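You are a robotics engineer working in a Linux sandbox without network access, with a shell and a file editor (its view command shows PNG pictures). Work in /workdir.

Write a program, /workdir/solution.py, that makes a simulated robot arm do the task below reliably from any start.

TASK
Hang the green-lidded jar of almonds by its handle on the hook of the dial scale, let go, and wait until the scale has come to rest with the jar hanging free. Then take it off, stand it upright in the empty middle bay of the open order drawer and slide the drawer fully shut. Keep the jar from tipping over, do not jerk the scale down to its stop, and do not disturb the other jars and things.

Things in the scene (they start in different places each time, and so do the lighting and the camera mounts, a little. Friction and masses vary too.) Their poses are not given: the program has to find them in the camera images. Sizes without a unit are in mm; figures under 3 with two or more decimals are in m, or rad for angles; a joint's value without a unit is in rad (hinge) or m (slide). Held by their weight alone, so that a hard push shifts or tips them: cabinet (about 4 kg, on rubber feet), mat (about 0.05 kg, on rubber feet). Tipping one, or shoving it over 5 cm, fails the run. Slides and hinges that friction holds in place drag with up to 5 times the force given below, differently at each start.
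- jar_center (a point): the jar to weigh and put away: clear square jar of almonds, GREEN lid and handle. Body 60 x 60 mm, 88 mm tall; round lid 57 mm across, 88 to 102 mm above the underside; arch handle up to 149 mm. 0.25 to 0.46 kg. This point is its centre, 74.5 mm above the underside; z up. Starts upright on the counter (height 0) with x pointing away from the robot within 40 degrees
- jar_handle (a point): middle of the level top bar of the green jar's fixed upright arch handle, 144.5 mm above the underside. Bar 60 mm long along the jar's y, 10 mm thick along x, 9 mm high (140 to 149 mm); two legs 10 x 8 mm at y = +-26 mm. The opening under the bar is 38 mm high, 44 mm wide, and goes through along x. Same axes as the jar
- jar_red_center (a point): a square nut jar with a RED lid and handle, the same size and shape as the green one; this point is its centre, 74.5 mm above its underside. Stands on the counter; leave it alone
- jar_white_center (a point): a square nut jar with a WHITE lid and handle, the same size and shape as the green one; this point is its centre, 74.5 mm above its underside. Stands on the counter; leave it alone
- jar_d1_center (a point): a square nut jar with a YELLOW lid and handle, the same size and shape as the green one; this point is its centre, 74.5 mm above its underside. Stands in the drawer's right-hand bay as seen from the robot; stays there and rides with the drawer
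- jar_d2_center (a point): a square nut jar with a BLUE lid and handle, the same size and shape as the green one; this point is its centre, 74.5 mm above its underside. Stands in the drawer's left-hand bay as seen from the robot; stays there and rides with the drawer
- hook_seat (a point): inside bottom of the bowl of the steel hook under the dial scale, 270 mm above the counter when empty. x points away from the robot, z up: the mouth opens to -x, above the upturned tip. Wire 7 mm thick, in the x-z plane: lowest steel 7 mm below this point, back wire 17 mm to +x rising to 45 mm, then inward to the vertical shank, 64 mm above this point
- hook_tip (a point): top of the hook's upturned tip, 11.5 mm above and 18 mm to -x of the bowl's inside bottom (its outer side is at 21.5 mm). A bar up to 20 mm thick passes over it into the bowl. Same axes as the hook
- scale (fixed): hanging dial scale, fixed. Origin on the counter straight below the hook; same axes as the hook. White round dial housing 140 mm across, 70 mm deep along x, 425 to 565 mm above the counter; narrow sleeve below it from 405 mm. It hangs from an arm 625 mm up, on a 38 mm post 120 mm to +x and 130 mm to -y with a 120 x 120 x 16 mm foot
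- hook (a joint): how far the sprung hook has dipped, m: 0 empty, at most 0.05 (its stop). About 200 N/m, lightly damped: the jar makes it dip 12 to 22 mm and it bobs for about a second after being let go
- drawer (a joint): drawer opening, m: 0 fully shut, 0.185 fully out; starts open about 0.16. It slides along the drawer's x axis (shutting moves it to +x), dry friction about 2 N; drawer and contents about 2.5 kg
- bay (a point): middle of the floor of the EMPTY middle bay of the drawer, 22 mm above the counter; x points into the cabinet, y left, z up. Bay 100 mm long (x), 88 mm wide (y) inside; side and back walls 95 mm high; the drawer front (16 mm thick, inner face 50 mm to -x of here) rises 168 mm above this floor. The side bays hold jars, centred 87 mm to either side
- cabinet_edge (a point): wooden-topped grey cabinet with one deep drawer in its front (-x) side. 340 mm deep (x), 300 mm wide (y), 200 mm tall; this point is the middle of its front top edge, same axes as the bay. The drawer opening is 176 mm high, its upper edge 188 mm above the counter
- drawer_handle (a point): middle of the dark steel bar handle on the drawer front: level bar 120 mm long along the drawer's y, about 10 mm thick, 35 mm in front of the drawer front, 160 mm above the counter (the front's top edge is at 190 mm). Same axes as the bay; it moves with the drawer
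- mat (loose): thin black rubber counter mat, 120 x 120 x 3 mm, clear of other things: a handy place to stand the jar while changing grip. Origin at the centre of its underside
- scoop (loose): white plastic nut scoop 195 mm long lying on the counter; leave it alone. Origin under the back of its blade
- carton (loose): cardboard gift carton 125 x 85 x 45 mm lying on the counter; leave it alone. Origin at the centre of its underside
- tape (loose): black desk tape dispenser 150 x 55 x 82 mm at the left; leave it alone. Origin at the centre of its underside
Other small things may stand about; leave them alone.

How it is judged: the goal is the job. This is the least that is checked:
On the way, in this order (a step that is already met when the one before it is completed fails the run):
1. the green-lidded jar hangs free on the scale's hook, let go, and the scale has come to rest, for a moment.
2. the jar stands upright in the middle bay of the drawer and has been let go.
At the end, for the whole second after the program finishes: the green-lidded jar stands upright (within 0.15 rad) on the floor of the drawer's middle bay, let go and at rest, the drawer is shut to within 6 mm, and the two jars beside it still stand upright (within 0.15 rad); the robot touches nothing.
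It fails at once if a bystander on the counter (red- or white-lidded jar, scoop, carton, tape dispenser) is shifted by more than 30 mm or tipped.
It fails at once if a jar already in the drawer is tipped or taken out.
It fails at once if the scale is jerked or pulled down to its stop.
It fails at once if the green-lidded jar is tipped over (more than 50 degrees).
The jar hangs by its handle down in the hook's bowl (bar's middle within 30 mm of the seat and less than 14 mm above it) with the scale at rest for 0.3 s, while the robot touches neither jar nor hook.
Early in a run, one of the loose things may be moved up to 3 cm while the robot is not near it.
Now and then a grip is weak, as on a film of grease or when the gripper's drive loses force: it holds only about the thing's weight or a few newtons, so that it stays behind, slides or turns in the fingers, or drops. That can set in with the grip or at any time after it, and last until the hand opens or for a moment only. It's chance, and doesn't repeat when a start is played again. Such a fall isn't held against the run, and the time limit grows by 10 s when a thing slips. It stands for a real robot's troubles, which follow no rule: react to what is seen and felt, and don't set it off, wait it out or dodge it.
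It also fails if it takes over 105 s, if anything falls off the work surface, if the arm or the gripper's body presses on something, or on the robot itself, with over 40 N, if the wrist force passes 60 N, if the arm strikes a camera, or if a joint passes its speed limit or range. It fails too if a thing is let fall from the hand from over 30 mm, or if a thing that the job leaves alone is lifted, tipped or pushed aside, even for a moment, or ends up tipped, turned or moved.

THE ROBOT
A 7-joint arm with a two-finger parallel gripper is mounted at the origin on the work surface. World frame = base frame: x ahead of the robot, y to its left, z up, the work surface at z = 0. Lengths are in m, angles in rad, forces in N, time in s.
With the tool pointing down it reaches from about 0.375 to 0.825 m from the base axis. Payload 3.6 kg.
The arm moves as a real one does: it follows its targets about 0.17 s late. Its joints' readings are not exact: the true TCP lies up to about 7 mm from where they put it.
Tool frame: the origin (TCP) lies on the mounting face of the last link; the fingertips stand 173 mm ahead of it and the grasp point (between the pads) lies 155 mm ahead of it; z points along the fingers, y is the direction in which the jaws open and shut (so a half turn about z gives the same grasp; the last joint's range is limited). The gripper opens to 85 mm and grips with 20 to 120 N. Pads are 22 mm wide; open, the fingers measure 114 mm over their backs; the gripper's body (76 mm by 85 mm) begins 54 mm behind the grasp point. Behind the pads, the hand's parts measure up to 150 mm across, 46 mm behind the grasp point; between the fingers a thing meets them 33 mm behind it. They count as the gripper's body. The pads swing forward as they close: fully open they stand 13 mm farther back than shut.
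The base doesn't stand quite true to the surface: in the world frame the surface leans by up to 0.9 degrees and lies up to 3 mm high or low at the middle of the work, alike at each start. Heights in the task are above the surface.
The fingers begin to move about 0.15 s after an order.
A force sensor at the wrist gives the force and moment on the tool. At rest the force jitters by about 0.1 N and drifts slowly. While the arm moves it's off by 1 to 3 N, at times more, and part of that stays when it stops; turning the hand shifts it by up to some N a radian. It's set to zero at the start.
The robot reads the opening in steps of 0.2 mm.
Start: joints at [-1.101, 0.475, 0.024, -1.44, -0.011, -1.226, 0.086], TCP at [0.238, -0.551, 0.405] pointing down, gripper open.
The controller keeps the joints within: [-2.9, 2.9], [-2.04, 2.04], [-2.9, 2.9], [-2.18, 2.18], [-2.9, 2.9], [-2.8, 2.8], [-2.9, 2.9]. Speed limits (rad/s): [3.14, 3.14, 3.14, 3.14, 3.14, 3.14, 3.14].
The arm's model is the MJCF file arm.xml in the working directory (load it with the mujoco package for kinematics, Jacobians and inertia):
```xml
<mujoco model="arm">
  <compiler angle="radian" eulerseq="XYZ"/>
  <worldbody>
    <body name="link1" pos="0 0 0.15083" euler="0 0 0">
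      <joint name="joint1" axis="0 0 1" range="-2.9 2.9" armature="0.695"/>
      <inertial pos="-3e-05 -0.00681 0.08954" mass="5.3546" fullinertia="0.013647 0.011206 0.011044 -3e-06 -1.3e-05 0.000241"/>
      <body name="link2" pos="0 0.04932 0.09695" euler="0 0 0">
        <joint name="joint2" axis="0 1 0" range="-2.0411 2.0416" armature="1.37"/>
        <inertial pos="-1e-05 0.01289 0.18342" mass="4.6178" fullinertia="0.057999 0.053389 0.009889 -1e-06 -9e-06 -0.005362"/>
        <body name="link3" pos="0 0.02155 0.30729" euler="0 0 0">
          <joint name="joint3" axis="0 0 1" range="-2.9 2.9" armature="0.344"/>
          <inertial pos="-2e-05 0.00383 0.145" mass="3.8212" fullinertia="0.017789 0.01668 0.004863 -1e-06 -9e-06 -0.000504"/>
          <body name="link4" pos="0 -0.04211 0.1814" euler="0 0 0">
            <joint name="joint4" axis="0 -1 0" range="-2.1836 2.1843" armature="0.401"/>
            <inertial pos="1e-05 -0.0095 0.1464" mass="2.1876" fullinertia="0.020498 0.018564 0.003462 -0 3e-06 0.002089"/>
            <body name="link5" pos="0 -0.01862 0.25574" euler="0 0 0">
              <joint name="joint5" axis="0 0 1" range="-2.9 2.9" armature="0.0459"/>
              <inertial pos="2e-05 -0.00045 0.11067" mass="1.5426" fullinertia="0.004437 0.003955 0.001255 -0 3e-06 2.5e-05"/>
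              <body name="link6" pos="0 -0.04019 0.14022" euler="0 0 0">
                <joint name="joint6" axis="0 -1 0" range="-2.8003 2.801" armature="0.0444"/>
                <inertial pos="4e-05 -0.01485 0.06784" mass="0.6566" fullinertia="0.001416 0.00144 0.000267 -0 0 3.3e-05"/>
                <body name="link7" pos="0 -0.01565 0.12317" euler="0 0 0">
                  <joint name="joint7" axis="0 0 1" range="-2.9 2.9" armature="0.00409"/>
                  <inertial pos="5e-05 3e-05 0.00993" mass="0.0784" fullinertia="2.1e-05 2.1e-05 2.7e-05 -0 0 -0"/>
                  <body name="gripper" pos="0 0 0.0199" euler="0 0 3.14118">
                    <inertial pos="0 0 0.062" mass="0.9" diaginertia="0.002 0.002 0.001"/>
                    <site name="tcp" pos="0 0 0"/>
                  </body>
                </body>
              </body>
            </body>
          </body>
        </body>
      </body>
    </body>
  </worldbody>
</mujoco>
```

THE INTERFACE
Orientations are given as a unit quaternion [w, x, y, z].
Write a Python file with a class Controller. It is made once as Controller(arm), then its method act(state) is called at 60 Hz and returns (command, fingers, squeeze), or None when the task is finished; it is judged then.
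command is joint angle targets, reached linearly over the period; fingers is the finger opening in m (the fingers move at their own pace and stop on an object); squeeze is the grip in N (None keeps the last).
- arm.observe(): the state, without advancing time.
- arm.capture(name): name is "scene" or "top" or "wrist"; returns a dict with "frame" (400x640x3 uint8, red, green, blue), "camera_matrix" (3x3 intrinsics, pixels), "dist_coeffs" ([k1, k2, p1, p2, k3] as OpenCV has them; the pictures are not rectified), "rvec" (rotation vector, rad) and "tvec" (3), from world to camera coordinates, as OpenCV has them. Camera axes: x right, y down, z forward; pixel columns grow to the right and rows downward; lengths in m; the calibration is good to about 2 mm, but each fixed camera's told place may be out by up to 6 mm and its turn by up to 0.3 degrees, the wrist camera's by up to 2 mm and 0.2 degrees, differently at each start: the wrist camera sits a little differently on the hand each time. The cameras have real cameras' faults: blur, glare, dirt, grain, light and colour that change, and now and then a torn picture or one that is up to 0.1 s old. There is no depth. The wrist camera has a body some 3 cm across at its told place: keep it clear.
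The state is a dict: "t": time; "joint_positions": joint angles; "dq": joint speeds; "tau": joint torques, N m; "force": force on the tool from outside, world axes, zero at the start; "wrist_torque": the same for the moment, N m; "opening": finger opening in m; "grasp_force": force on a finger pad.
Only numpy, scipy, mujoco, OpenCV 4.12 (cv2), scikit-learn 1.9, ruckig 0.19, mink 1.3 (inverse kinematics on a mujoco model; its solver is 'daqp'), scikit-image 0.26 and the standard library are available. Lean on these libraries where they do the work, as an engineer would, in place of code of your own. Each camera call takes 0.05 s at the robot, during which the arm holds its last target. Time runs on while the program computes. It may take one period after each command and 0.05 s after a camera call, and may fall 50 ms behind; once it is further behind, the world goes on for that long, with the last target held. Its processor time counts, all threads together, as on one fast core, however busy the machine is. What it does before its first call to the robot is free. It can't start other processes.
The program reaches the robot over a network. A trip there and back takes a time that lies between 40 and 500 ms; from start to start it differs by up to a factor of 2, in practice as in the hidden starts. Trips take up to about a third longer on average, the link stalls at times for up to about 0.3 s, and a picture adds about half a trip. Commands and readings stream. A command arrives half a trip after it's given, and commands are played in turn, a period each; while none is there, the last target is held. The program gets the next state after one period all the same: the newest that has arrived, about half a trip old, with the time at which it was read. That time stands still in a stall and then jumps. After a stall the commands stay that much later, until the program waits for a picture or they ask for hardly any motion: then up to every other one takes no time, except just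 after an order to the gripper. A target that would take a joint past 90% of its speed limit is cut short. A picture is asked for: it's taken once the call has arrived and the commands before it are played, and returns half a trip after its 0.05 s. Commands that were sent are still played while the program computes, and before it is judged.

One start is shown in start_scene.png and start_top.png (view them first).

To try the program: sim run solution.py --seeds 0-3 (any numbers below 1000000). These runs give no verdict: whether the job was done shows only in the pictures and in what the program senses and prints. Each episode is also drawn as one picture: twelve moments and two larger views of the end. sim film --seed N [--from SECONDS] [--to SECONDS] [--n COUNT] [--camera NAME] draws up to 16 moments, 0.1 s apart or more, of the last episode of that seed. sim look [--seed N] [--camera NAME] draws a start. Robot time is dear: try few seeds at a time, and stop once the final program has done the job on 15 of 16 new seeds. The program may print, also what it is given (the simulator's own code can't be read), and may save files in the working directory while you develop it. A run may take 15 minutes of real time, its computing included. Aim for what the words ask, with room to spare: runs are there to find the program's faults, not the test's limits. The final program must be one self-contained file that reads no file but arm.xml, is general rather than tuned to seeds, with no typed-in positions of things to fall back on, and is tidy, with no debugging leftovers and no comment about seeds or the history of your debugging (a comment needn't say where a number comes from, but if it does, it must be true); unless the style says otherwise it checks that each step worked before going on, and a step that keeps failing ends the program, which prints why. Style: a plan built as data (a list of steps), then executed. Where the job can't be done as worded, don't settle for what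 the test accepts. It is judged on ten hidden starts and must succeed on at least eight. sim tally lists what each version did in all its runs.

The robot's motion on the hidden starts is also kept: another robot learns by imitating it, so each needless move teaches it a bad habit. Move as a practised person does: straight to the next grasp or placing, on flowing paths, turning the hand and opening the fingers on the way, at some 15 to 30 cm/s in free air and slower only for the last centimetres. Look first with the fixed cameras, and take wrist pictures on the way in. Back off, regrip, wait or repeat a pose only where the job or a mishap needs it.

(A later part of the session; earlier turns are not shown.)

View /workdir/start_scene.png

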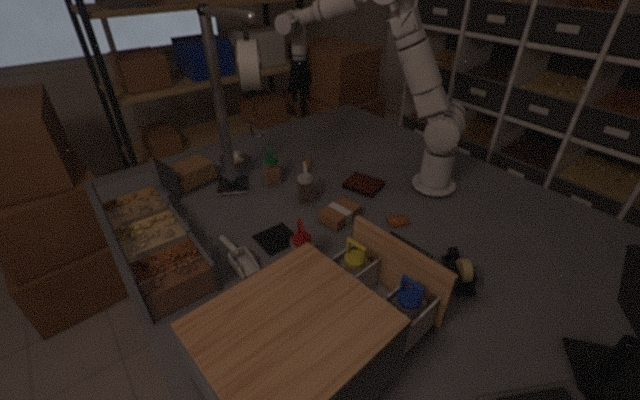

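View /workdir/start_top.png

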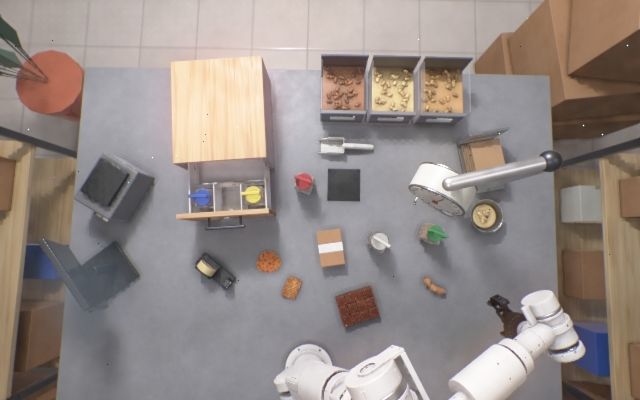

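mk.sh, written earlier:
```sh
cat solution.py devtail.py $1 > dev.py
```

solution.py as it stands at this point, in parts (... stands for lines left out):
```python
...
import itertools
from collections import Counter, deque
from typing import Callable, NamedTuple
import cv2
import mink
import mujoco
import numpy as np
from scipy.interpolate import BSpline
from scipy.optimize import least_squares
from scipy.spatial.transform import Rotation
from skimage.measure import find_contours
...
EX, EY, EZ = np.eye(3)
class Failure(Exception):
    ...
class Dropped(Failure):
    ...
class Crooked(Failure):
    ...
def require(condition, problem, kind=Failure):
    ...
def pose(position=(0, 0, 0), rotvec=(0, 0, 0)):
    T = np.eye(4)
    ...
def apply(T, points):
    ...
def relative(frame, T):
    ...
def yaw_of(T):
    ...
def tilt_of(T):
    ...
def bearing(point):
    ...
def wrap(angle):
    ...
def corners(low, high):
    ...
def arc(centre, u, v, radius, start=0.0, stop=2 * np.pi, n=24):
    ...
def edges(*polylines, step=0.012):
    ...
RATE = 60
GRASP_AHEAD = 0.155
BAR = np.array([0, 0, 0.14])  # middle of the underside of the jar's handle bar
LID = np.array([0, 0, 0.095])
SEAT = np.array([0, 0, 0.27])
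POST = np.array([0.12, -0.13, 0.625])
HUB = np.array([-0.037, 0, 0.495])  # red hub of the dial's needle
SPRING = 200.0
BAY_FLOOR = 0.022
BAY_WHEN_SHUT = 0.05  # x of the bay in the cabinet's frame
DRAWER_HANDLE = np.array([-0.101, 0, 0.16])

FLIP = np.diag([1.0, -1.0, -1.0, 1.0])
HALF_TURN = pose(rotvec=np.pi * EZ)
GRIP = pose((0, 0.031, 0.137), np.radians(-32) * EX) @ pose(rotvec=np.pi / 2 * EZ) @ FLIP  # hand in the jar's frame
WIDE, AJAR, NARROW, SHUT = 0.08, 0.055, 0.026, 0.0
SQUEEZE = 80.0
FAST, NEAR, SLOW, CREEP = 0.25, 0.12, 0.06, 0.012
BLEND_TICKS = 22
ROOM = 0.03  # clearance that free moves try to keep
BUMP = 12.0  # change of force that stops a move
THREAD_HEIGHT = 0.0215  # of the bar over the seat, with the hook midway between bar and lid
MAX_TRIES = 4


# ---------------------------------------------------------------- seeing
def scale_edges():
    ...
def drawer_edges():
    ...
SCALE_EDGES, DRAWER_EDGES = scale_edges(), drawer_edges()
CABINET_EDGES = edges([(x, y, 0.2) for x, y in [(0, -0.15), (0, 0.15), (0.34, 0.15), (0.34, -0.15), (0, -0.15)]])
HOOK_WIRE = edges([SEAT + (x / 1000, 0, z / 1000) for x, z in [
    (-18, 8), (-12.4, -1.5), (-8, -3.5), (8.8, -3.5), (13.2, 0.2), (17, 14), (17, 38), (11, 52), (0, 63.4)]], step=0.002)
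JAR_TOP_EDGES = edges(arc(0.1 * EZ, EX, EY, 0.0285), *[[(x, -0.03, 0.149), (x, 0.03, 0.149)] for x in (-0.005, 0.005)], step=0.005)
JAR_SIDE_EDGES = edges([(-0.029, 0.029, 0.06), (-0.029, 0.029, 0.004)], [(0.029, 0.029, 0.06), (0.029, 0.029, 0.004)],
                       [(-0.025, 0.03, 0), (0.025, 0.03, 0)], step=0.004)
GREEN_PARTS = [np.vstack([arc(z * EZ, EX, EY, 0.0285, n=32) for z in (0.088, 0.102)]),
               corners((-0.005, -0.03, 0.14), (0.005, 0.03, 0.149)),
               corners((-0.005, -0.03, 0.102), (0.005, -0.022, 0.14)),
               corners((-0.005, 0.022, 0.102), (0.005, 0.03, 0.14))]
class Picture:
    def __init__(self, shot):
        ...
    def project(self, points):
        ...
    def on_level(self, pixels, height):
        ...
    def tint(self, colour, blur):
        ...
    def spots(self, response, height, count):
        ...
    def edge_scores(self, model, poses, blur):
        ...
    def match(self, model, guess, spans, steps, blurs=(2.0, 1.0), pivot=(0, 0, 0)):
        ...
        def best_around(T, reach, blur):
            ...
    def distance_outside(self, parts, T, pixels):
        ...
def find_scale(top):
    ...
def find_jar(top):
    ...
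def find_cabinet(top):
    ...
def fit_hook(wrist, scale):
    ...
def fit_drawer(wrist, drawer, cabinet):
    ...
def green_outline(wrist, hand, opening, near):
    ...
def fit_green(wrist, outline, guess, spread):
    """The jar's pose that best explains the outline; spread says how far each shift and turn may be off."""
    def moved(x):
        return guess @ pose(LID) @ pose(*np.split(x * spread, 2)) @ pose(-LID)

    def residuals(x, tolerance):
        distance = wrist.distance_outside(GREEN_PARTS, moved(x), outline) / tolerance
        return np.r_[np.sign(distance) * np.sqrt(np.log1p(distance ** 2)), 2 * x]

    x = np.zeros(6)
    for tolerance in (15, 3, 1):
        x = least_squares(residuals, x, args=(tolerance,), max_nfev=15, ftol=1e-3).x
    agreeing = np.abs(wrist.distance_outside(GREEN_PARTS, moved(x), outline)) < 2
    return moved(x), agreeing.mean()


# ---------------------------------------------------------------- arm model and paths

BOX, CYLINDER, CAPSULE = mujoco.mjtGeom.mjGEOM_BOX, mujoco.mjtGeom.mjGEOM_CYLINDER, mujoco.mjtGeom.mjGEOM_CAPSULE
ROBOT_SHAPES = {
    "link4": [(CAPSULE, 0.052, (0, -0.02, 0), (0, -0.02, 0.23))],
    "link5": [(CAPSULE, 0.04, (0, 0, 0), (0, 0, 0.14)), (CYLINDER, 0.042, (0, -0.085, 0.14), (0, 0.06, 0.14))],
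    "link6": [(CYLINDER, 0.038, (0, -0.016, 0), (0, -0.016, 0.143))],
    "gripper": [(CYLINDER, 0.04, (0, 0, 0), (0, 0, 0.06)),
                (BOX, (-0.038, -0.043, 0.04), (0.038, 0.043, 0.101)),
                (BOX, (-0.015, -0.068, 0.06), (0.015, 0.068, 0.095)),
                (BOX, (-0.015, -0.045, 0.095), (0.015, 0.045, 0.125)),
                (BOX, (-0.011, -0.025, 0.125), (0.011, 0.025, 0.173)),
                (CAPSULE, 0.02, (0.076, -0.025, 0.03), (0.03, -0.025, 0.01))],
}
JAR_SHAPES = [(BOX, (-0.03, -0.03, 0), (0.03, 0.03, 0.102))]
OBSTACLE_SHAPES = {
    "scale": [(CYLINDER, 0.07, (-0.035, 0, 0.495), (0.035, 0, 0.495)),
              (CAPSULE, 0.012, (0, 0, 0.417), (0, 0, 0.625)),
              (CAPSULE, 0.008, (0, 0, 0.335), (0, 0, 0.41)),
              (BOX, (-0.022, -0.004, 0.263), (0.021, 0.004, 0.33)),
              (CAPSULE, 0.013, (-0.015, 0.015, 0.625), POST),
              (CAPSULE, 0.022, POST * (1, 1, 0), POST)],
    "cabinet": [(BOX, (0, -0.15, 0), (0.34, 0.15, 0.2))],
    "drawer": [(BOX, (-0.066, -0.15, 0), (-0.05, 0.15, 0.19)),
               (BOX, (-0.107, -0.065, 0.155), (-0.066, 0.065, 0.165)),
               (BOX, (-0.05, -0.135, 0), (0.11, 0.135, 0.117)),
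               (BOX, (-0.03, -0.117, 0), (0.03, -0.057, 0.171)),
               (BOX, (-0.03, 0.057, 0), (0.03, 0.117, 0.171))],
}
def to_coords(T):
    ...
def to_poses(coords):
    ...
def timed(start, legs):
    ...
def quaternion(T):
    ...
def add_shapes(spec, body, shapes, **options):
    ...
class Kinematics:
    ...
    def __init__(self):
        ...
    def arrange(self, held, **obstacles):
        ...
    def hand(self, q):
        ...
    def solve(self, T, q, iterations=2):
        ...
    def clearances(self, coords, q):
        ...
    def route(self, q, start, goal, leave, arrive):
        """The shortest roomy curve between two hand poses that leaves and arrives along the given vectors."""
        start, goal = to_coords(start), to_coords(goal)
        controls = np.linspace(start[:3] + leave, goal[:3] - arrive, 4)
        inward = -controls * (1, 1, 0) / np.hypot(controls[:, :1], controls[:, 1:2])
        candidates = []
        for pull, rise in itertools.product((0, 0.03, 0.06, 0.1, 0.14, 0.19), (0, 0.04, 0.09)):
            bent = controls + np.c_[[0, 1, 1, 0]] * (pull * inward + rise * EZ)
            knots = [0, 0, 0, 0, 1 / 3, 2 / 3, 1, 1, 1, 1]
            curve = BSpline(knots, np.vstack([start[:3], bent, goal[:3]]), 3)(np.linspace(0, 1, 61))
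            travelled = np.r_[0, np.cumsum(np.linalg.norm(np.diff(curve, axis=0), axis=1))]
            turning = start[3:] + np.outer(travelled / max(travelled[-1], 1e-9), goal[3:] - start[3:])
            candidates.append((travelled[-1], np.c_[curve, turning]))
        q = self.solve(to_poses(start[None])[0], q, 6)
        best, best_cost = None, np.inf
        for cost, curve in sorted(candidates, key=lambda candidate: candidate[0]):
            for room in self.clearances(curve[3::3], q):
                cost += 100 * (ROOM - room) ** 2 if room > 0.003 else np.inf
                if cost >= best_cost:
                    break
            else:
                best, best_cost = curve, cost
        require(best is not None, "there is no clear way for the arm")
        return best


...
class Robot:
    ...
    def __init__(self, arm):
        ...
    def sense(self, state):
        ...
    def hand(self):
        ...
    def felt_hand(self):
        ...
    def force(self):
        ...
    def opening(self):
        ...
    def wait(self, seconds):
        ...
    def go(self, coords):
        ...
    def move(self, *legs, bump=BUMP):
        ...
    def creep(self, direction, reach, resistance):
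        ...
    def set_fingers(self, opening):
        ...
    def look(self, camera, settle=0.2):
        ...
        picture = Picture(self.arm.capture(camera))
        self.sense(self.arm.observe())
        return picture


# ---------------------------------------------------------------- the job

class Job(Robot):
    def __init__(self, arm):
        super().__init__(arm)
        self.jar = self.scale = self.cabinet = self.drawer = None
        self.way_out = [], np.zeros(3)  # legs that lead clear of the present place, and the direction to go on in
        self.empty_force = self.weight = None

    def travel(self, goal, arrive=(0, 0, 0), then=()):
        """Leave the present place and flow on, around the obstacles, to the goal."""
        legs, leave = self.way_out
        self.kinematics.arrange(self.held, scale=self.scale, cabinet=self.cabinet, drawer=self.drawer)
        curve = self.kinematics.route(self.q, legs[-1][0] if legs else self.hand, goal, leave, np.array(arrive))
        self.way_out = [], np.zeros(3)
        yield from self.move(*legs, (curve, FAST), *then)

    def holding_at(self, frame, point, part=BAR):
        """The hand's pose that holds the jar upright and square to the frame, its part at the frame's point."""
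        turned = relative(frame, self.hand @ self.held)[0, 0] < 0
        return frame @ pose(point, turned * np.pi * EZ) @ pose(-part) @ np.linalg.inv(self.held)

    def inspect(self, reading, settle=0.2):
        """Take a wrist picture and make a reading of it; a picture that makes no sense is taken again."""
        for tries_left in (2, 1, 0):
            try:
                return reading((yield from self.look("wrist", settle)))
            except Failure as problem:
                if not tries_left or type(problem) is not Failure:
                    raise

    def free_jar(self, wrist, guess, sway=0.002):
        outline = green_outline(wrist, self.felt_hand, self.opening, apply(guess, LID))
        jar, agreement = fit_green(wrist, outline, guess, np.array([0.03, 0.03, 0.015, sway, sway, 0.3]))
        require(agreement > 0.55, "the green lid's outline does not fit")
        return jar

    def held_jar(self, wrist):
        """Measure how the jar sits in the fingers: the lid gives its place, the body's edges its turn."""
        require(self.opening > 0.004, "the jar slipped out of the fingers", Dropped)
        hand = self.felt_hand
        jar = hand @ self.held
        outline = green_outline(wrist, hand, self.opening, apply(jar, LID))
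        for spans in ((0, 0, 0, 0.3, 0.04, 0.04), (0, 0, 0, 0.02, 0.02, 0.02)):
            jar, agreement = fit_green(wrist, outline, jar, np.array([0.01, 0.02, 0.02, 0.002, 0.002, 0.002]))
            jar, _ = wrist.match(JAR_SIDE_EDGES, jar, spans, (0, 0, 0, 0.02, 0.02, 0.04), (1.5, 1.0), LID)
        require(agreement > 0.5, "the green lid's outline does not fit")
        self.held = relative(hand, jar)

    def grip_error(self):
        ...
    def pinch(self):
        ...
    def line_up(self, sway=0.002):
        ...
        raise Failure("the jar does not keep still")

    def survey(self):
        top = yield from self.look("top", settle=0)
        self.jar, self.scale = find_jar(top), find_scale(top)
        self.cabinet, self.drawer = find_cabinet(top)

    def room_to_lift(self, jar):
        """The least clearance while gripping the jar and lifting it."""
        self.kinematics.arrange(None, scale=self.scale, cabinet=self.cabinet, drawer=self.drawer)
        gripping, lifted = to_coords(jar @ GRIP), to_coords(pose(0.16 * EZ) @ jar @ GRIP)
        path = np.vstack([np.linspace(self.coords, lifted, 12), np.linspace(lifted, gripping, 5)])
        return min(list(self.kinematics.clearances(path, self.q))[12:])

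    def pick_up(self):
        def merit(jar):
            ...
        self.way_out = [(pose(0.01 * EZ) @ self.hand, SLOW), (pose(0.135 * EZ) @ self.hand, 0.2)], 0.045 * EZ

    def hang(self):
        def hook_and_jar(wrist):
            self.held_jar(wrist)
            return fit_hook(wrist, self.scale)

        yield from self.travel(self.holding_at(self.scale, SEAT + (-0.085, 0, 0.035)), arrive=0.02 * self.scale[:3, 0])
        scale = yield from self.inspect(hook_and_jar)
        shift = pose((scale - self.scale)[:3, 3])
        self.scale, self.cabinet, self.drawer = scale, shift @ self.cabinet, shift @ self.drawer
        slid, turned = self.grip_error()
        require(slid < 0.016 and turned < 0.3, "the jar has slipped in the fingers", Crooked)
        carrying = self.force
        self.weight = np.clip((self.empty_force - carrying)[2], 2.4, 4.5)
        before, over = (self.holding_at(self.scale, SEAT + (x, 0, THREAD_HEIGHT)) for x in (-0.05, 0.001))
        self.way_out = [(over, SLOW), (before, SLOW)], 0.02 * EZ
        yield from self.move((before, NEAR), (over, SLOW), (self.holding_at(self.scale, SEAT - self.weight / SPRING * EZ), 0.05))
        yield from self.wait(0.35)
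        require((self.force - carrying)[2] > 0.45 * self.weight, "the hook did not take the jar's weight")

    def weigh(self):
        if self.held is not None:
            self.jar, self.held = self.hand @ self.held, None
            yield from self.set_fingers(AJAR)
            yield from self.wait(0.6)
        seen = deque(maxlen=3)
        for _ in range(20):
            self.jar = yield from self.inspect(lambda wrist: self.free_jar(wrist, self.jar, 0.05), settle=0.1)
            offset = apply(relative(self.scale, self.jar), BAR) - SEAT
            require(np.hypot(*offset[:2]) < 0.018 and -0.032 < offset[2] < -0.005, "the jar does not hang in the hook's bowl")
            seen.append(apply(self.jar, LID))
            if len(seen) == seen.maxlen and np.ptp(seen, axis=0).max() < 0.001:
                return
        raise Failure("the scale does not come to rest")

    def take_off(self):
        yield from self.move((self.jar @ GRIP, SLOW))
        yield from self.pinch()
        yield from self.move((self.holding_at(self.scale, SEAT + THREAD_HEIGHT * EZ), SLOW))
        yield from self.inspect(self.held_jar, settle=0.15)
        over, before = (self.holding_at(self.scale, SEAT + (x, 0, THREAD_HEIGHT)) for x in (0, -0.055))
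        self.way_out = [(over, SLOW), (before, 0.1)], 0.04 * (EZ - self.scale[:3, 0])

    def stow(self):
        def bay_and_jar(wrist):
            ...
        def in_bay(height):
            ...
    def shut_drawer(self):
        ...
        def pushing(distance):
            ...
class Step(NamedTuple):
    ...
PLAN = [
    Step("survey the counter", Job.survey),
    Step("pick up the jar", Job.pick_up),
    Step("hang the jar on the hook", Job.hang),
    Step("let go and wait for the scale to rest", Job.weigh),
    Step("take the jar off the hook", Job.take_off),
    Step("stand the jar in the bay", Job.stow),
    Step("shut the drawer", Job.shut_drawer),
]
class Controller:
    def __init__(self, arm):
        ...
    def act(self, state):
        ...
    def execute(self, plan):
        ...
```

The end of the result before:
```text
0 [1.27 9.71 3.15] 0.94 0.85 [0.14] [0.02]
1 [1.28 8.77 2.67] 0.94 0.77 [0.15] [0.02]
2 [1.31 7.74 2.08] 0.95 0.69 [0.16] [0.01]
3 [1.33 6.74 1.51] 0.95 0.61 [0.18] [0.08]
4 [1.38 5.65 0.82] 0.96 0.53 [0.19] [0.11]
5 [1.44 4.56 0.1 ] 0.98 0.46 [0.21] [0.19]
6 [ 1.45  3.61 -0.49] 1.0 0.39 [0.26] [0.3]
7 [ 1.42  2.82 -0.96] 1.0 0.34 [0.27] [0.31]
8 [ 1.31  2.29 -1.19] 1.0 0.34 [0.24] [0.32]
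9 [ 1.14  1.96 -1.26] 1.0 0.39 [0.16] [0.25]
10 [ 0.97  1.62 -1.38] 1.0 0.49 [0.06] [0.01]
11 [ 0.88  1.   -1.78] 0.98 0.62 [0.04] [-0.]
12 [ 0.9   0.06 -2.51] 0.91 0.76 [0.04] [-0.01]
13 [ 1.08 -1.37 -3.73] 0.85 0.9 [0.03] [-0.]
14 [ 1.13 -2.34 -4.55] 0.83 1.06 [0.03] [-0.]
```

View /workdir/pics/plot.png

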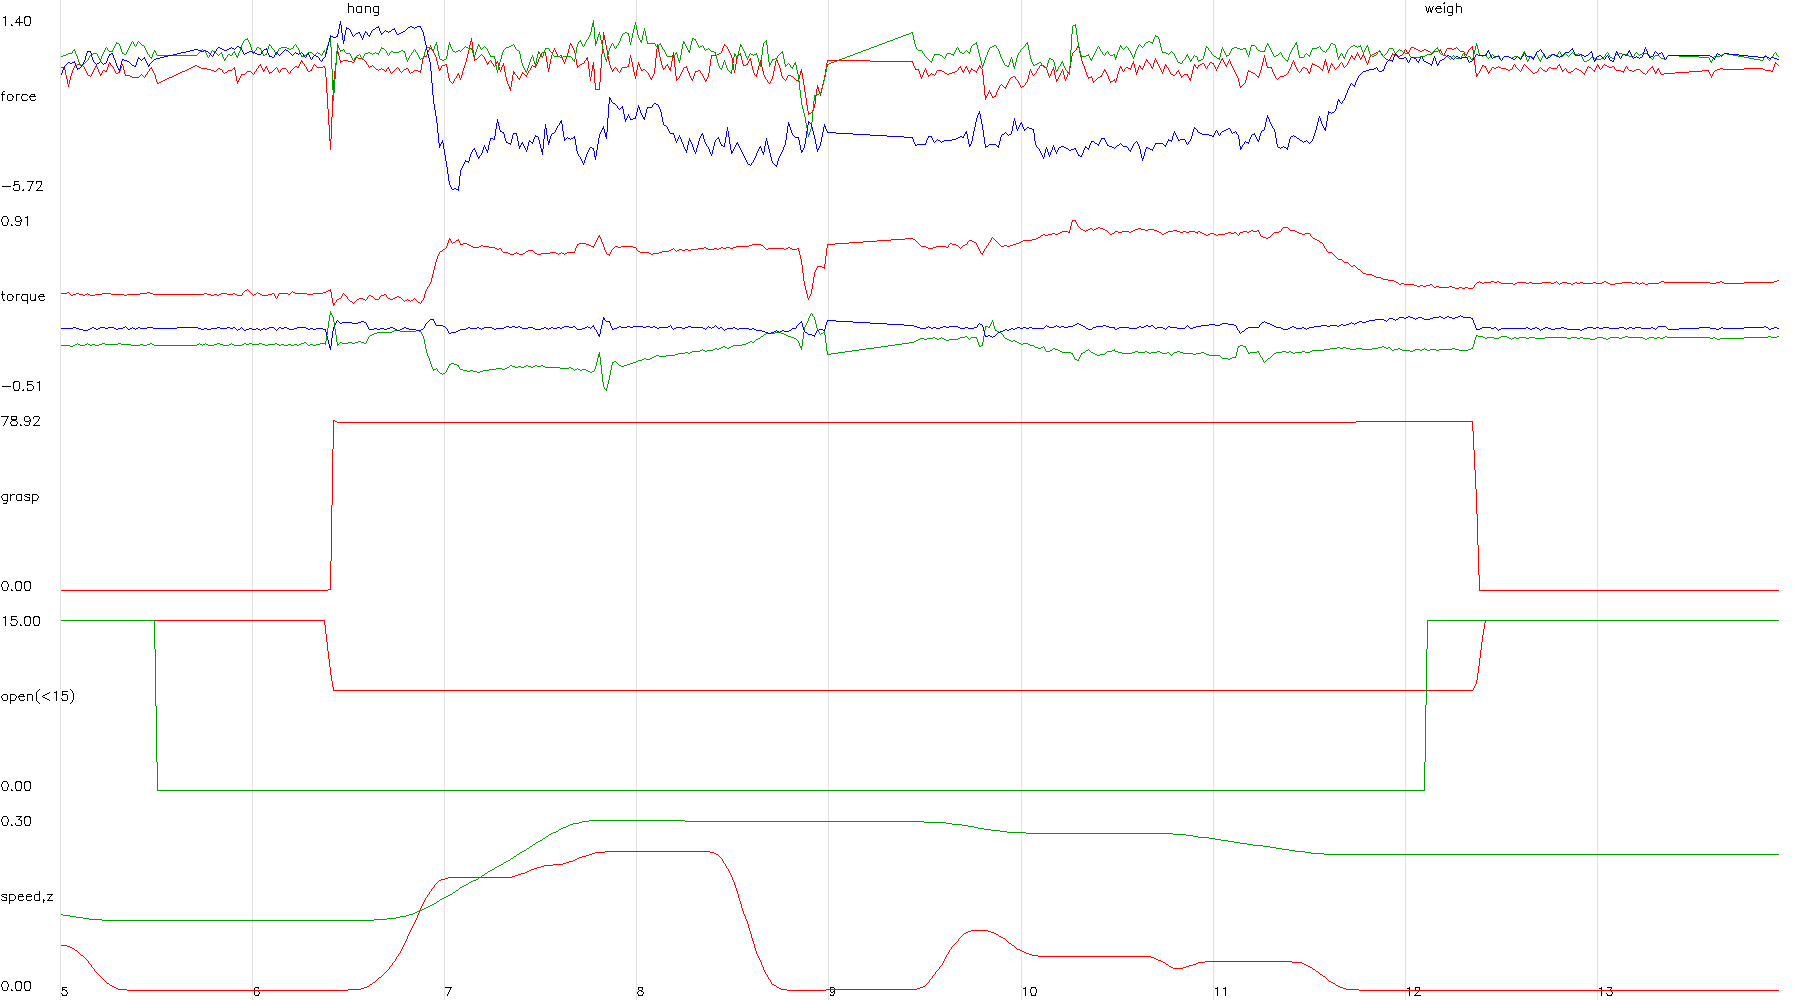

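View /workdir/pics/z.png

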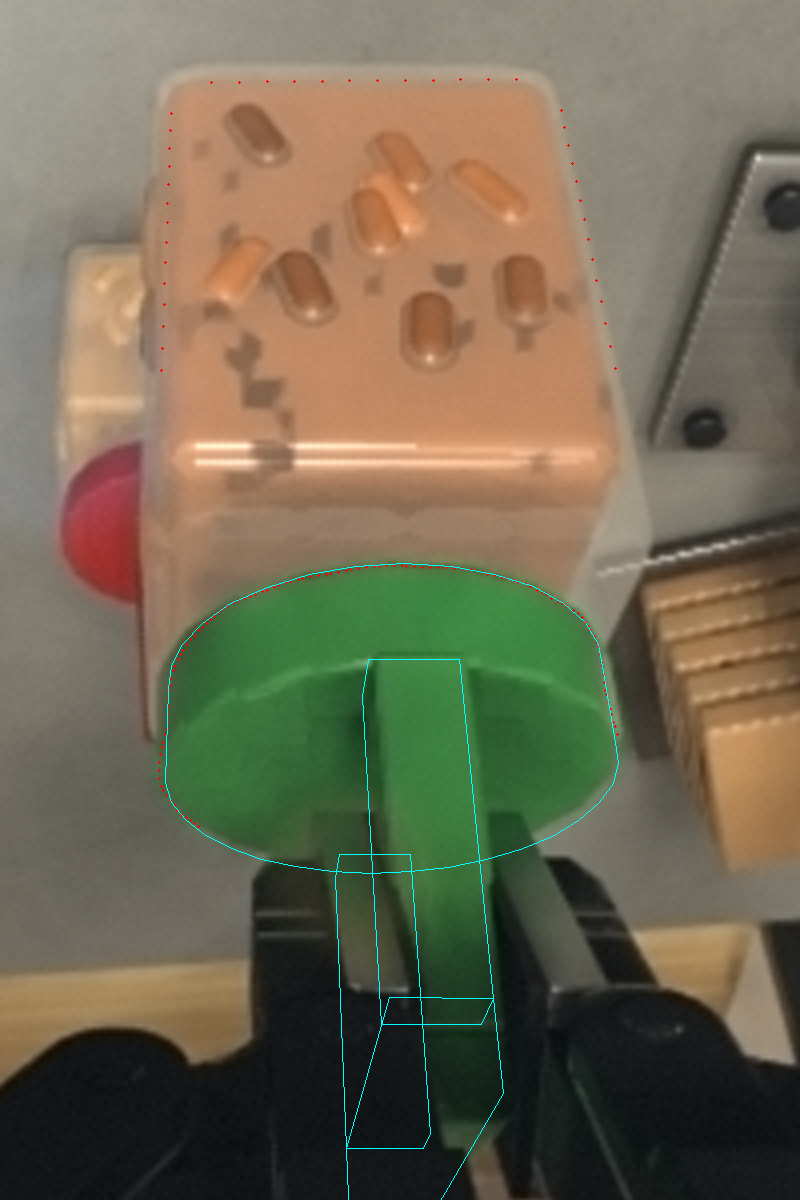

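```bash
cd /workdir; cat > ed.py <<'E'
def edit(pairs,f='solution.py'):
    s=open(f).read()
    for p in pairs:
        if len(p)==2:
            assert s.count(p[0])==1,(s.count(p[0]),p[0]);s=s.replace(*p)
        else:
            assert s.count(p[0])==1,(s.count(p[0]),p[0]);a=s.index(p[0]);b=s.index(p[1],a);s=s[:a]+p[2]+s[b:]
    open(f,'w').write(s)
E
python - <<'E'
from ed import edit
edit([
("(CYLINDER, 0.042, (0, -0.085, 0.14), (0, 0.06, 0.14))","(CYLINDER, 0.039, (0, -0.073, 0.14), (0, 0.06, 0.14))"),
("np.c_[[0, 1, 1, 0]] * (pull * inward + rise * EZ)","np.c_[[0.5, 1, 1, 0.5]] * pull * inward + np.c_[[0, 1, 1, 0]] * rise * EZ"),
("GRIP = pose((0, 0.031, 0.137)","GRIP = pose((0, 0.032, 0.137)"),
("    def holding_at(","    def inspect(",'''    def holding_at(self, frame, point, part=BAR):
        """The hand's pose that holds the jar upright and square to the frame, its part at the frame's point."""
        turned = relative(frame, self.hand @ self.held)[0, 0] < 0
        return frame @ pose(point, turned * np.pi * EZ) @ pose(-part) @ np.linalg.inv(self.held)

    def at_hook(self, x, z):
        """The hand's pose with the bar at x and z from the seat. On the post's side the wrist is swung away from it."""
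        on_post_side = relative(self.scale, self.hand @ self.held)[0, 0] < 0
        return self.holding_at(self.scale @ pose(SEAT + (x, 0, z), -0.18 * on_post_side * EZ), np.zeros(3))

    def room_along(self, *hands):
        """The least clearance on straight lines through the hand poses."""
        self.kinematics.arrange(None, scale=self.scale, cabinet=self.cabinet, drawer=self.drawer)
        stops = [self.coords] + [to_coords(hand) for hand in hands]
        path = np.vstack([np.linspace(a, b, 4 if index else 12)[1:] for index, (a, b) in enumerate(itertools.pairwise(stops))])
        return min(list(self.kinematics.clearances(path, self.q))[10:])

'''),
("        for spans in ((0, 0, 0, 0.3","        require(agreement > 0.5,",'''        for span in (0.3, 0.02):
            jar, agreement = fit_green(wrist, outline, jar, np.array([0.01, 0.02, 0.02, 0, 0, 0]))
            jar, _ = wrist.match(JAR_SIDE_EDGES, jar, (0, 0, 0, span, 0, 0), (0, 0, 0, 0.01, 0, 0), (1.5, 1.0), LID)
'''),
("    def room_to_lift(","    def hang(",'''    def choose_way_up(self, jars):
        """Of the ways to stand over the jar, and to twist while lifting it, the roomiest with the least turning."""
        def merit(choice):
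            jar, twist = choice
            room = self.room_along(raised(jar, 0.16, twist), raised(jar, 0.08, twist), jar @ GRIP)
            return room - 0.01 * abs(twist) - 0.003 * abs(to_coords(jar @ GRIP)[3] - self.coords[3])

        return max(itertools.product(jars, (0, -0.35, 0.35, -0.7, 0.7)), key=merit)

    def pick_up(self):
        self.jar, twist = self.choose_way_up([self.jar, self.jar @ HALF_TURN])
        self.fingers = WIDE
        yield from self.travel(raised(self.jar, 0.055, twist), arrive=-0.03 * EZ)
        self.jar = yield from self.inspect(lambda wrist: self.free_jar(wrist, self.jar))
        yield from self.move((raised(self.jar, 0.035, twist), NEAR), (self.jar @ GRIP, 0.08))
        self.way_out = [(raised(self.jar, 0.055, twist), NEAR)], 0.03 * EZ
        yield from self.line_up()
        yield from self.pinch()
        jar = self.hand @ np.linalg.inv(GRIP)
        self.way_out = [(raised(jar, 0.01, twist), SLOW), (raised(jar, 0.08, twist), 0.2), (raised(jar, 0.135, twist), 0.2)], 0.045 * EZ

'''),
("class Job(Robot):",'''def raised(jar, height, twist):
    """The gripping hand's pose with the jar raised, and twisted over the first 8 cm on the way."""
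    return jar @ pose(height * EZ, twist * min(1, height / 0.08) * EZ) @ GRIP


class Job(Robot):'''),
("self.holding_at(self.scale, SEAT + (-0.085, 0, 0.035))","self.at_hook(-0.085, 0.035)"),
("        self.weight = np.clip(","        yield from self.wait(0.35)",'''        self.weight = np.clip((self.empty_force - carrying)[2], 2.8, 4.2)
        before, over, seated = self.at_hook(-0.05, THREAD_HEIGHT), self.at_hook(0, THREAD_HEIGHT), self.at_hook(0, -self.weight / SPRING)
        require(self.room_along(before, over, seated) > 0.008, "the hand has no room at the hook", Crooked)
        self.way_out = [(over, SLOW), (before, SLOW)], 0.02 * EZ
        yield from self.move((before, NEAR), (over, 0.08), (seated, SLOW))
'''),
("            yield from self.set_fingers(AJAR)\n","""            for self.fingers in np.linspace(0.007, 0.014, RATE):
                yield from self.wait(1 / RATE)
            yield from self.set_fingers(AJAR)
"""),
("            yield from self.wait(0.6)\n",""),
("        yield from self.move((self.holding_at(self.scale, SEAT + THREAD_HEIGHT * EZ), SLOW))","        yield from self.move((self.at_hook(0, THREAD_HEIGHT), SLOW))"),
("        over, before = (self.holding_at(self.scale, SEAT + (x, 0, THREAD_HEIGHT)) for x in (0, -0.055))\n        self.way_out = [(over, SLOW), (before, 0.1)]","        self.way_out = [(self.at_hook(0, THREAD_HEIGHT), SLOW), (self.at_hook(-0.055, THREAD_HEIGHT), 0.1)]"),
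("range(20):","range(8):"),
('        raise Failure("the scale does not come to rest")\n',''),
])
E
cat > mc.py <<'E'
from solution import *
import pickle,glob,time,sys
np.set_printoptions(precision=3,suppress=True,linewidth=200)
st=pickle.load(open(sorted(glob.glob('data/g_*'))[0],'rb'))['st'];rng=np.random.default_rng(1);U=rng.uniform
j=Job(None);k=j.kinematics
def jump(goal,leave,arrive,start=None):
    k.arrange(j.held,scale=j.scale,cabinet=j.cabinet,drawer=j.drawer)
    if start is not None:j.coords=to_coords(start);j.q=k.solve(start,j.q,20)
    t=time.process_time();c=k.route(j.q,j.hand,goal,np.array(leave),np.array(arrive));t=time.process_time()-t
    r=min(k.clearances(c,j.q));j.q=k.configuration.q;j.coords=c[-1];return round(r*1e3),round(np.linalg.norm(np.diff(c[:,:3],axis=0),axis=1).sum(),2),round(t,2)
for i in range(45):
    j.q=None;j.sense(st);j.held=None
    slot=[(.664,.027),(.47,-.42),(.635,-.11)][i%3];p=np.array(slot)+U(-.012,.012,2)
    if i>=30:a=U(0,7);p+=.03*np.array([np.cos(a),np.sin(a)])
    j.jar=pose((*p,-.01),U(-.6,0)*EZ);j.scale=pose((U(.58,.63),U(-.335,-.275),-.006),U(-.56,-.16)*EZ);j.cabinet=pose((U(.655,.705),U(.272,.32),-.005),U(-.1,.1)*EZ);j.drawer=j.cabinet@pose(-.11*EX)
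    t=time.process_time();J,tw=j.choose_way_up([j.jar,j.jar@HALF_TURN]);t=time.process_time()-t
    o=[i%3,int(J[0,0]<0),tw,round(1e3*j.room_along(raised(J,.16,tw),raised(J,.08,tw),J@GRIP)),round(t,2)]
    try:
        o.append(jump(raised(J,.055,tw),[0,0,0],-.03*EZ));j.held=np.linalg.inv(GRIP)
        o.append(jump(j.at_hook(-.085,.035),.045*EZ,.02*j.scale[:3,0],raised(J,.135,tw)))
        o.append(round(1e3*j.room_along(j.at_hook(-.05,.0215),j.at_hook(0,.0215),j.at_hook(0,-.02))))
        o.append(jump(j.holding_at(j.drawer,(.007,0,.22),np.zeros(3)),.04*(EZ-j.scale[:3,0]),[0,0,0],j.at_hook(-.055,.0215)))
    except Failure as e:o.append(str(e))
    print(*o)
E
python mc.py
```

```text
0 1 0 30 0.04 (30, np.float64(0.7), 0.01) (30, np.float64(0.37), 0.01) 5 (10, np.float64(0.62), 0.02)
1 1 0 30 0.04 (30, np.float64(0.25), 0.01) (30, np.float64(0.21), 0.01) 5 (10, np.float64(0.58), 0.02)
2 0 0 30 0.04 (18, np.float64(0.64), 0.02) (28, np.float64(0.25), 0.01) 9 (10, np.float64(0.65), 0.02)
0 1 0 30 0.04 (23, np.float64(0.72), 0.03) (28, np.float64(0.43), 0.02) 5 (10, np.float64(0.65), 0.02)
1 1 0 30 0.04 (30, np.float64(0.25), 0.01) (30, np.float64(0.19), 0.01) 5 (10, np.float64(0.63), 0.02)
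2 0 0 30 0.05 (30, np.float64(0.67), 0.02) (28, np.float64(0.24), 0.01) 9 (9, np.float64(0.58), 0.02)
0 1 0.35 27 0.04 (3, np.float64(0.79), 0.05) (9, np.float64(0.46), 0.02) 5 (10, np.float64(0.57), 0.02)
1 1 0 30 0.04 (30, np.float64(0.26), 0.01) (30, np.float64(0.18), 0.01) 5 (10, np.float64(0.63), 0.02)
2 0 0 30 0.05 (25, np.float64(0.68), 0.03) (24, np.float64(0.26), 0.01) 9 (10, np.float64(0.64), 0.02)
0 1 0 30 0.04 (30, np.float64(0.69), 0.01) (30, np.float64(0.41), 0.01) 5 (10, np.float64(0.64), 0.02)
1 1 0 30 0.04 (30, np.float64(0.26), 0.01) (30, np.float64(0.19), 0.01) 5 (10, np.float64(0.64), 0.02)
2 0 0 30 0.04 (20, np.float64(0.65), 0.02) (28, np.float64(0.24), 0.01) 9 (10, np.float64(0.61), 0.01)
0 1 0 30 0.04 (30, np.float64(0.73), 0.03) (30, np.float64(0.43), 0.02) 5 (10, np.float64(0.65), 0.02)
1 1 0 30 0.04 (30, np.float64(0.26), 0.01) (30, np.float64(0.2), 0.01) 5 (10, np.float64(0.61), 0.02)
2 0 0 30 0.04 (30, np.float64(0.66), 0.02) (28, np.float64(0.24), 0.01) 9 (9, np.float64(0.64), 0.01)
0 1 0 30 0.04 (19, np.float64(0.74), 0.03) (24, np.float64(0.38), 0.02) 5 (9, np.float64(0.58), 0.01)
1 1 0 30 0.04 (30, np.float64(0.26), 0.01) (30, np.float64(0.21), 0.01) 5 (10, np.float64(0.61), 0.02)
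2 0 0 30 0.05 (19, np.float64(0.64), 0.02) (28, np.float64(0.23), 0.01) 9 (9, np.float64(0.6), 0.02)
0 1 0 30 0.04 (27, np.float64(0.73), 0.03) (22, np.float64(0.42), 0.02) 5 (10, np.float64(0.67), 0.02)
1 1 0 30 0.04 (30, np.float64(0.26), 0.01) (30, np.float64(0.21), 0.01) 5 (9, np.float64(0.61), 0.01)
2 0 0 30 0.04 (30, np.float64(0.65), 0.02) (28, np.float64(0.24), 0.01) 9 (9, np.float64(0.62), 0.01)
0 1 0 29 0.04 (17, np.float64(0.74), 0.03) (26, np.float64(0.37), 0.01) 5 (10, np.float64(0.59), 0.02)
1 1 0 30 0.04 (30, np.float64(0.25), 0.01) (30, np.float64(0.21), 0.01) 5 (10, np.float64(0.62), 0.02)
2 0 0 30 0.05 (15, np.float64(0.67), 0.02) (28, np.float64(0.23), 0.01) 9 (9, np.float64(0.59), 0.01)
0 1 0 30 0.04 (19, np.float64(0.7), 0.02) (27, np.float64(0.42), 0.02) 5 (10, np.float64(0.65), 0.02)
1 1 0 30 0.04 (30, np.float64(0.26), 0.01) (30, np.float64(0.19), 0.01) 5 (10, np.float64(0.62), 0.02)
2 0 0 30 0.04 (30, np.float64(0.66), 0.02) (28, np.float64(0.2), 0.01) 9 (10, np.float64(0.57), 0.01)
0 1 0 30 0.04 (30, np.float64(0.7), 0.02) (26, np.float64(0.4), 0.01) 5 (10, np.float64(0.66), 0.02)
1 1 0 30 0.04 (30, np.float64(0.25), 0.01) (30, np.float64(0.18), 0.01) 5 (9, np.float64(0.61), 0.01)
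2 0 0 30 0.04 (30, np.float64(0.65), 0.02) (28, np.float64(0.23), 0.01) 9 (10, np.float64(0.64), 0.01)
0 1 0 30 0.04 (30, np.float64(0.71), 0.02) (30, np.float64(0.44), 0.02) 5 (10, np.float64(0.66), 0.02)
1 1 0 30 0.04 (30, np.float64(0.24), 0.01) (30, np.float64(0.23), 0.01) 5 (10, np.float64(0.64), 0.02)
2 0 0 30 0.04 (25, np.float64(0.65), 0.02) (28, np.float64(0.21), 0.01) 9 (9, np.float64(0.56), 0.01)
0 1 -0.35 30 0.04 (30, np.float64(0.66), 0.01) (30, np.float64(0.36), 0.01) 5 (10, np.float64(0.65), 0.02)
1 1 0 30 0.04 (30, np.float64(0.23), 0.01) (30, np.float64(0.24), 0.01) 5 (10, np.float64(0.59), 0.02)
2 0 0 30 0.04 (30, np.float64(0.69), 0.02) (28, np.float64(0.28), 0.01) 9 (10, np.float64(0.62), 0.01)
0 1 -0.35 30 0.04 (27, np.float64(0.7), 0.02) (30, np.float64(0.37), 0.01) 5 (10, np.float64(0.62), 0.02)
1 1 0 30 0.04 (30, np.float64(0.27), 0.01) (30, np.float64(0.17), 0.01) 5 (10, np.float64(0.6), 0.02)
2 0 0 30 0.04 (18, np.float64(0.62), 0.02) (28, np.float64(0.22), 0.01) 9 (10, np.float64(0.61), 0.01)
0 1 0.35 30 0.04 (0, np.float64(0.81), 0.05) (9, np.float64(0.51), 0.02) 5 (10, np.float64(0.59), 0.01)
1 1 0 30 0.04 (30, np.float64(0.27), 0.01) (30, np.float64(0.18), 0.01) 5 (10, np.float64(0.62), 0.02)
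2 0 0 30 0.05 (19, np.float64(0.66), 0.02) (28, np.float64(0.24), 0.01) 9 (10, np.float64(0.6), 0.01)
0 1 0 30 0.04 (30, np.float64(0.73), 0.03) (23, np.float64(0.42), 0.02) 5 (10, np.float64(0.63), 0.02)
1 1 0 30 0.04 (30, np.float64(0.25), 0.01) (30, np.float64(0.2), 0.01) 5 (10, np.float64(0.63), 0.02)
2 0 0 30 0.04 (30, np.float64(0.68), 0.03) (25, np.float64(0.25), 0.01) 9 (9, np.float64(0.66), 0.01)
```

```bash
cd /workdir; python - <<'E'
from ed import edit
edit([
("ROOM = 0.03 ","ROOM = 0.04 "),
("cost += 100 *","cost += 150 *"),
("(0, 0.03, 0.06, 0.1, 0.14, 0.19)","(0, 0.03, 0.06, 0.09, 0.13, 0.17, 0.22)"),
("        return max(itertools.product(jars, (0, -0.35, 0.35, -0.7, 0.7)), key=merit)",
"""        towards_base = [(jar, twist * np.sign(jar[:2, 0] @ jar[:2, 3])) for jar in jars for twist in (0, 0.35, 0.7)]
        return max(towards_base, key=merit)"""),
("""              (BOX, (-0.022, -0.004, 0.263), (0.021, 0.004, 0.33)),
""",""),
("""    "cabinet": [(BOX""","""    "hook": [(BOX, (-0.022, -0.004, 0.263), (0.021, 0.004, 0.33))],
    "cabinet": [(BOX"""),
("self.kinematics.arrange(None, scale=self.scale,","self.kinematics.arrange(None, scale=self.scale, hook=pose(-EZ),"),
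("self.kinematics.arrange(self.held, scale=self.scale,","self.kinematics.arrange(self.held, scale=self.scale, hook=self.scale,"),
("return self.holding_at(self.scale @ pose(SEAT + (x, 0, z), -0.18 * on_post_side * EZ), np.zeros(3))",
"""spare = (-0.003 if on_post_side else 0.001) * (z > 0)
        return self.holding_at(self.scale @ pose(SEAT + (x, spare, z), -0.18 * on_post_side * EZ), np.zeros(3))"""),
])
E
sed -i 's/scale=j.scale,/scale=j.scale,hook=j.scale,/; s/round(np.linalg.norm(np.diff(c\[:,:3\],axis=0),axis=1).sum(),2)/round(float(np.linalg.norm(np.diff(c[:,:3],axis=0),axis=1).sum()),2)/' mc.py; python mc.py | sort; sh mk.sh; sim run dev.py --seeds 0-2
```

```text
0 1 -0.0 40 0.02 (26, 0.76, 0.05) (31, 0.42, 0.03) 9 (10, 0.62, 0.02)
0 1 -0.0 40 0.02 (31, 0.72, 0.03) (31, 0.44, 0.03) 15 (10, 0.65, 0.03)
0 1 -0.0 40 0.02 (31, 0.72, 0.04) (31, 0.43, 0.02) 15 (10, 0.67, 0.04)
0 1 -0.0 40 0.02 (32, 0.71, 0.03) (31, 0.43, 0.03) 16 (10, 0.68, 0.03)
0 1 -0.0 40 0.02 (33, 0.71, 0.02) (31, 0.44, 0.03) 16 (10, 0.69, 0.03)
0 1 -0.0 40 0.02 (35, 0.74, 0.04) (31, 0.46, 0.03) 13 (10, 0.66, 0.03)
0 1 -0.0 40 0.02 (37, 0.69, 0.01) (31, 0.41, 0.02) 14 (10, 0.67, 0.03)
0 1 -0.0 40 0.02 (37, 0.7, 0.02) (31, 0.43, 0.02) 15 (10, 0.69, 0.03)
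0 1 -0.0 40 0.02 (38, 0.75, 0.04) (31, 0.45, 0.03) 16 (10, 0.69, 0.03)
0 1 -0.0 40 0.02 (40, 0.7, 0.01) (31, 0.39, 0.01) 11 (10, 0.64, 0.03)
0 1 -0.35 40 0.02 (35, 0.72, 0.03) (31, 0.37, 0.02) 14 (10, 0.64, 0.03)
0 1 -0.35 40 0.02 (38, 0.71, 0.02) (31, 0.36, 0.02) 9 (10, 0.61, 0.03)
0 1 -0.35 40 0.02 (40, 0.68, 0.02) (31, 0.36, 0.02) 16 (10, 0.69, 0.03)
0 1 -0.7 26 0.02 (36, 0.71, 0.02) (31, 0.34, 0.02) 9 (10, 0.61, 0.03)
0 1 -0.7 29 0.02 (40, 0.68, 0.01) (31, 0.34, 0.02) 11 (10, 0.59, 0.03)
1 1 -0.0 40 0.02 (40, 0.23, 0.01) (31, 0.24, 0.01) 13 (10, 0.61, 0.03)
1 1 -0.0 40 0.02 (40, 0.24, 0.01) (31, 0.23, 0.01) 15 (10, 0.66, 0.03)
1 1 -0.0 40 0.02 (40, 0.25, 0.01) (31, 0.18, 0.01) 10 (10, 0.65, 0.03)
1 1 -0.0 40 0.02 (40, 0.25, 0.01) (31, 0.18, 0.01) 16 (10, 0.65, 0.03)
1 1 -0.0 40 0.02 (40, 0.25, 0.01) (31, 0.2, 0.01) 11 (10, 0.65, 0.03)
1 1 -0.0 40 0.02 (40, 0.25, 0.01) (31, 0.21, 0.01) 11 (10, 0.6, 0.03)
1 1 -0.0 40 0.02 (40, 0.25, 0.01) (31, 0.21, 0.01) 13 (10, 0.64, 0.03)
1 1 -0.0 40 0.02 (40, 0.26, 0.01) (31, 0.18, 0.01) 13 (10, 0.66, 0.03)
1 1 -0.0 40 0.02 (40, 0.26, 0.01) (31, 0.18, 0.01) 15 (10, 0.65, 0.03)
1 1 -0.0 40 0.02 (40, 0.26, 0.01) (31, 0.2, 0.01) 10 (10, 0.63, 0.03)
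1 1 -0.0 40 0.02 (40, 0.26, 0.01) (31, 0.2, 0.01) 14 (10, 0.63, 0.03)
1 1 -0.0 40 0.02 (40, 0.26, 0.01) (31, 0.21, 0.01) 9 (10, 0.65, 0.03)
1 1 -0.0 40 0.02 (40, 0.27, 0.01) (31, 0.17, 0.01) 10 (10, 0.64, 0.03)
1 1 -0.0 40 0.02 (40, 0.27, 0.01) (31, 0.17, 0.01) 12 (10, 0.62, 0.03)
1 1 -0.0 40 0.03 (40, 0.26, 0.01) (31, 0.18, 0.01) 11 (10, 0.64, 0.03)
2 0 0.0 40 0.02 (32, 0.65, 0.02) (28, 0.23, 0.02) 21 (10, 0.66, 0.02)
2 0 0.0 40 0.02 (35, 0.69, 0.03) (28, 0.28, 0.02) 21 (10, 0.64, 0.02)
2 0 0.0 40 0.02 (40, 0.65, 0.02) (28, 0.24, 0.02) 21 (10, 0.63, 0.03)
2 0 0.0 40 0.03 (26, 0.66, 0.03) (28, 0.25, 0.02) 21 (10, 0.59, 0.03)
2 0 0.0 40 0.03 (33, 0.67, 0.03) (28, 0.27, 0.02) 21 (10, 0.68, 0.03)
2 0 0.0 40 0.03 (35, 0.66, 0.02) (28, 0.2, 0.02) 21 (10, 0.59, 0.02)
2 0 0.0 40 0.03 (37, 0.65, 0.02) (28, 0.24, 0.02) 21 (10, 0.65, 0.03)
2 0 0.0 40 0.03 (38, 0.69, 0.03) (28, 0.25, 0.02) 21 (10, 0.6, 0.03)
2 0 0.0 40 0.03 (39, 0.65, 0.02) (28, 0.26, 0.02) 21 (10, 0.67, 0.03)
2 0 0.0 40 0.03 (40, 0.64, 0.02) (28, 0.22, 0.02) 21 (10, 0.63, 0.02)
2 0 0.0 40 0.03 (40, 0.66, 0.02) (28, 0.23, 0.02) 21 (10, 0.61, 0.03)
2 0 0.0 40 0.03 (40, 0.67, 0.02) (28, 0.21, 0.02) 21 (10, 0.58, 0.02)
2 0 0.0 40 0.03 (40, 0.67, 0.02) (28, 0.23, 0.02) 21 (10, 0.63, 0.03)
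2 0 0.0 40 0.03 (40, 0.67, 0.02) (28, 0.26, 0.02) 21 (10, 0.62, 0.02)
2 0 0.0 40 0.03 (40, 0.69, 0.03) (28, 0.27, 0.02) 21 (10, 0.66, 0.03)
seed 0: ran (15.52 s, 0.48 s of it while the program computed)
  peaks (forces smoothed over 0.04 s; joint_speed as a share of its limit): {'wrist_N': 4.09, 'joint_speed': 0.2}
  printed:
      0.0 survey F [0. 0. 0.]
      0.0 pick_up F [-0.5 -0.2 -0.1]
      4.1    free [ -2.5   6.  -66.9] [-0.1  0.   2.4] 0.79
      5.7    free [ 2.2 -5.  -1.4] [-0.  -0.   1.9] 0.72
      6.6    free [ 0.5 -2.5 -2.4] [ 0.   0.  -2.1] 0.66
      7.5    free [-0.6  1.5  2. ] [-0.   0.1  0. ] 0.68
      8.7 hang F [-0.  -0.7 -0.7]
     12.1    held [2.5 9.7 9. ] [-1.7  0.   0.1] 1.00 0.56 open 8.8 F [ 0.9 -1.4 -3. ]
     12.1    hook [-1.   6.3 -6. ] 0.39
    Could not hang the jar on the hook: the hand has no room at the hook.
     14.1 end data/r_215835872.pkl gap None
seed 1: ran (11.84 s, 0.45 s of it while the program computed)
  peaks (forces smoothed over 0.04 s; joint_speed as a share of its limit): {'wrist_N': 4.88, 'joint_speed': 0.39}
  printed:
      0.0 survey F [0. 0. 0.]
      0.0 pick_up F [-0.3 -0.1 -0.1]
      2.1    free [-12.6  -1.5 -69.8] [-0.1 -0.  -4.3] 0.92
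      3.7    free [-25.6  -5.   -1. ] [-0. -0. -0.] 0.93
      4.9    free [0.5 3.7 2.3] [ 0. -0.  1.] 1.00
      6.1 hang F [-1.1 -0.7 -0.3]
      8.3    held [-0.3  8.1  5.9] [-3.4  0.   1.1] 0.88 0.50 open 8.8 F [-1.1  0.3 -3.7]
      8.3    hook [12.   3.8 -5.5] 0.40
    Could not hang the jar on the hook: the hand has no room at the hook.
     10.4 end data/r_215831215.pkl gap None
seed 2: ran (34.39 s, 0.63 s of it while the program computed)
  peaks (forces smoothed over 0.04 s; joint_speed as a share of its limit): {'wrist_N': 21.14, 'joint_speed': 0.29}
  printed:
      0.0 survey F [0. 0. 0.]
      0.0 pick_up F [-0.1 -0.1 -0.1]
      3.9    free [  3.1  10.7 -66.6] [-0.   0.   1.4] 0.96
      5.3    free [-0.  -2.2  1. ] [-0.   0.  -1.3] 0.98
      6.3 hang F [0.  0.4 1.5]
      8.8    held [ 0.9 -1.8 -1.2] [ 2.1 -0.  -1.3] 1.00 0.26 open 8.5 F [-1.2 -1.8 -3.5]
      8.8    hook [-5.   7.5 -7. ] 0.29
     11.4 weigh F [-0.6  0.3 -1. ]
     13.1    free [ 3.1 -5.1 -9.8] [-5.   1.  -5.1] 1.00 seat [  2.3  -3.9 -24.7]
     13.3    free [ 2.6 -4.4 -9.9] [2.1 0.4 0.2] 0.99 seat [  1.8  -3.1 -24.8]
     13.6    free [  2.9  -5.  -10. ] [-4.7  1.1 -1.1] 1.00 seat [  2.1  -3.8 -24.9]
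     13.9    free [  2.7  -4.5 -10.2] [1.5 0.4 0.4] 0.99 seat [  1.9  -3.2 -25.1]
     14.2    free [  2.9  -4.7 -10.1] [-3.7  1.  -1. ] 1.00 seat [  2.   -3.5 -25.1]
     14.5    free [  2.8  -4.5 -10.3] [-0.2  0.5  0.9] 0.99 seat [  1.9  -3.3 -25.2]
     14.8    free [  3.   -4.7 -10.2] [-2.3  1.   0.5] 1.00 seat [  2.2  -3.5 -25.1]
     15.1    free [  3.1  -4.7 -10.3] [-2.4  1.   0.6] 1.00 seat [  2.2  -3.5 -25.2]
     15.1 take_off F [-0.7 -0.  -0.1]
     17.9    held [0.9 3.6 2.7] [-1.1  0.  -0. ] 1.00 0.36 open 8.8 F [-0.8  0.1 -3.5]
     17.9 stow F [-0.8  0.1 -3.5]
     22.0    held [ 0.2 -2.4 -0.8] [-0.6  0.  -0. ] 1.00 0.38 open 8.8 F [-0.3  0.3 -3.5]
     22.0    drawer [ -9.8 -10.1   3. ] [0.  0.  0.1] 0.45 open [111.8  -0.    0. ]
     25.2    creep True 9.8 [-0.4  0.1 -3.7] [-1.1  0.4 -0.7]
     25.6 shut_drawer F [-1.   0.1 -0.2]
     31.9    creep True 15.3 [-3.8  2.3  1.5] [-10.7   5.2   0.5]
    Done.
     32.9 end data/r_215865781.pkl gap 0.002234610178344532
seed 0 drawn, picture: /workdir/pics/film_26_0.png
seed 1 drawn, picture: /workdir/pics/film_26_1.png
seed 2 drawn, picture: /workdir/pics/film_26_2.png
3 run
```

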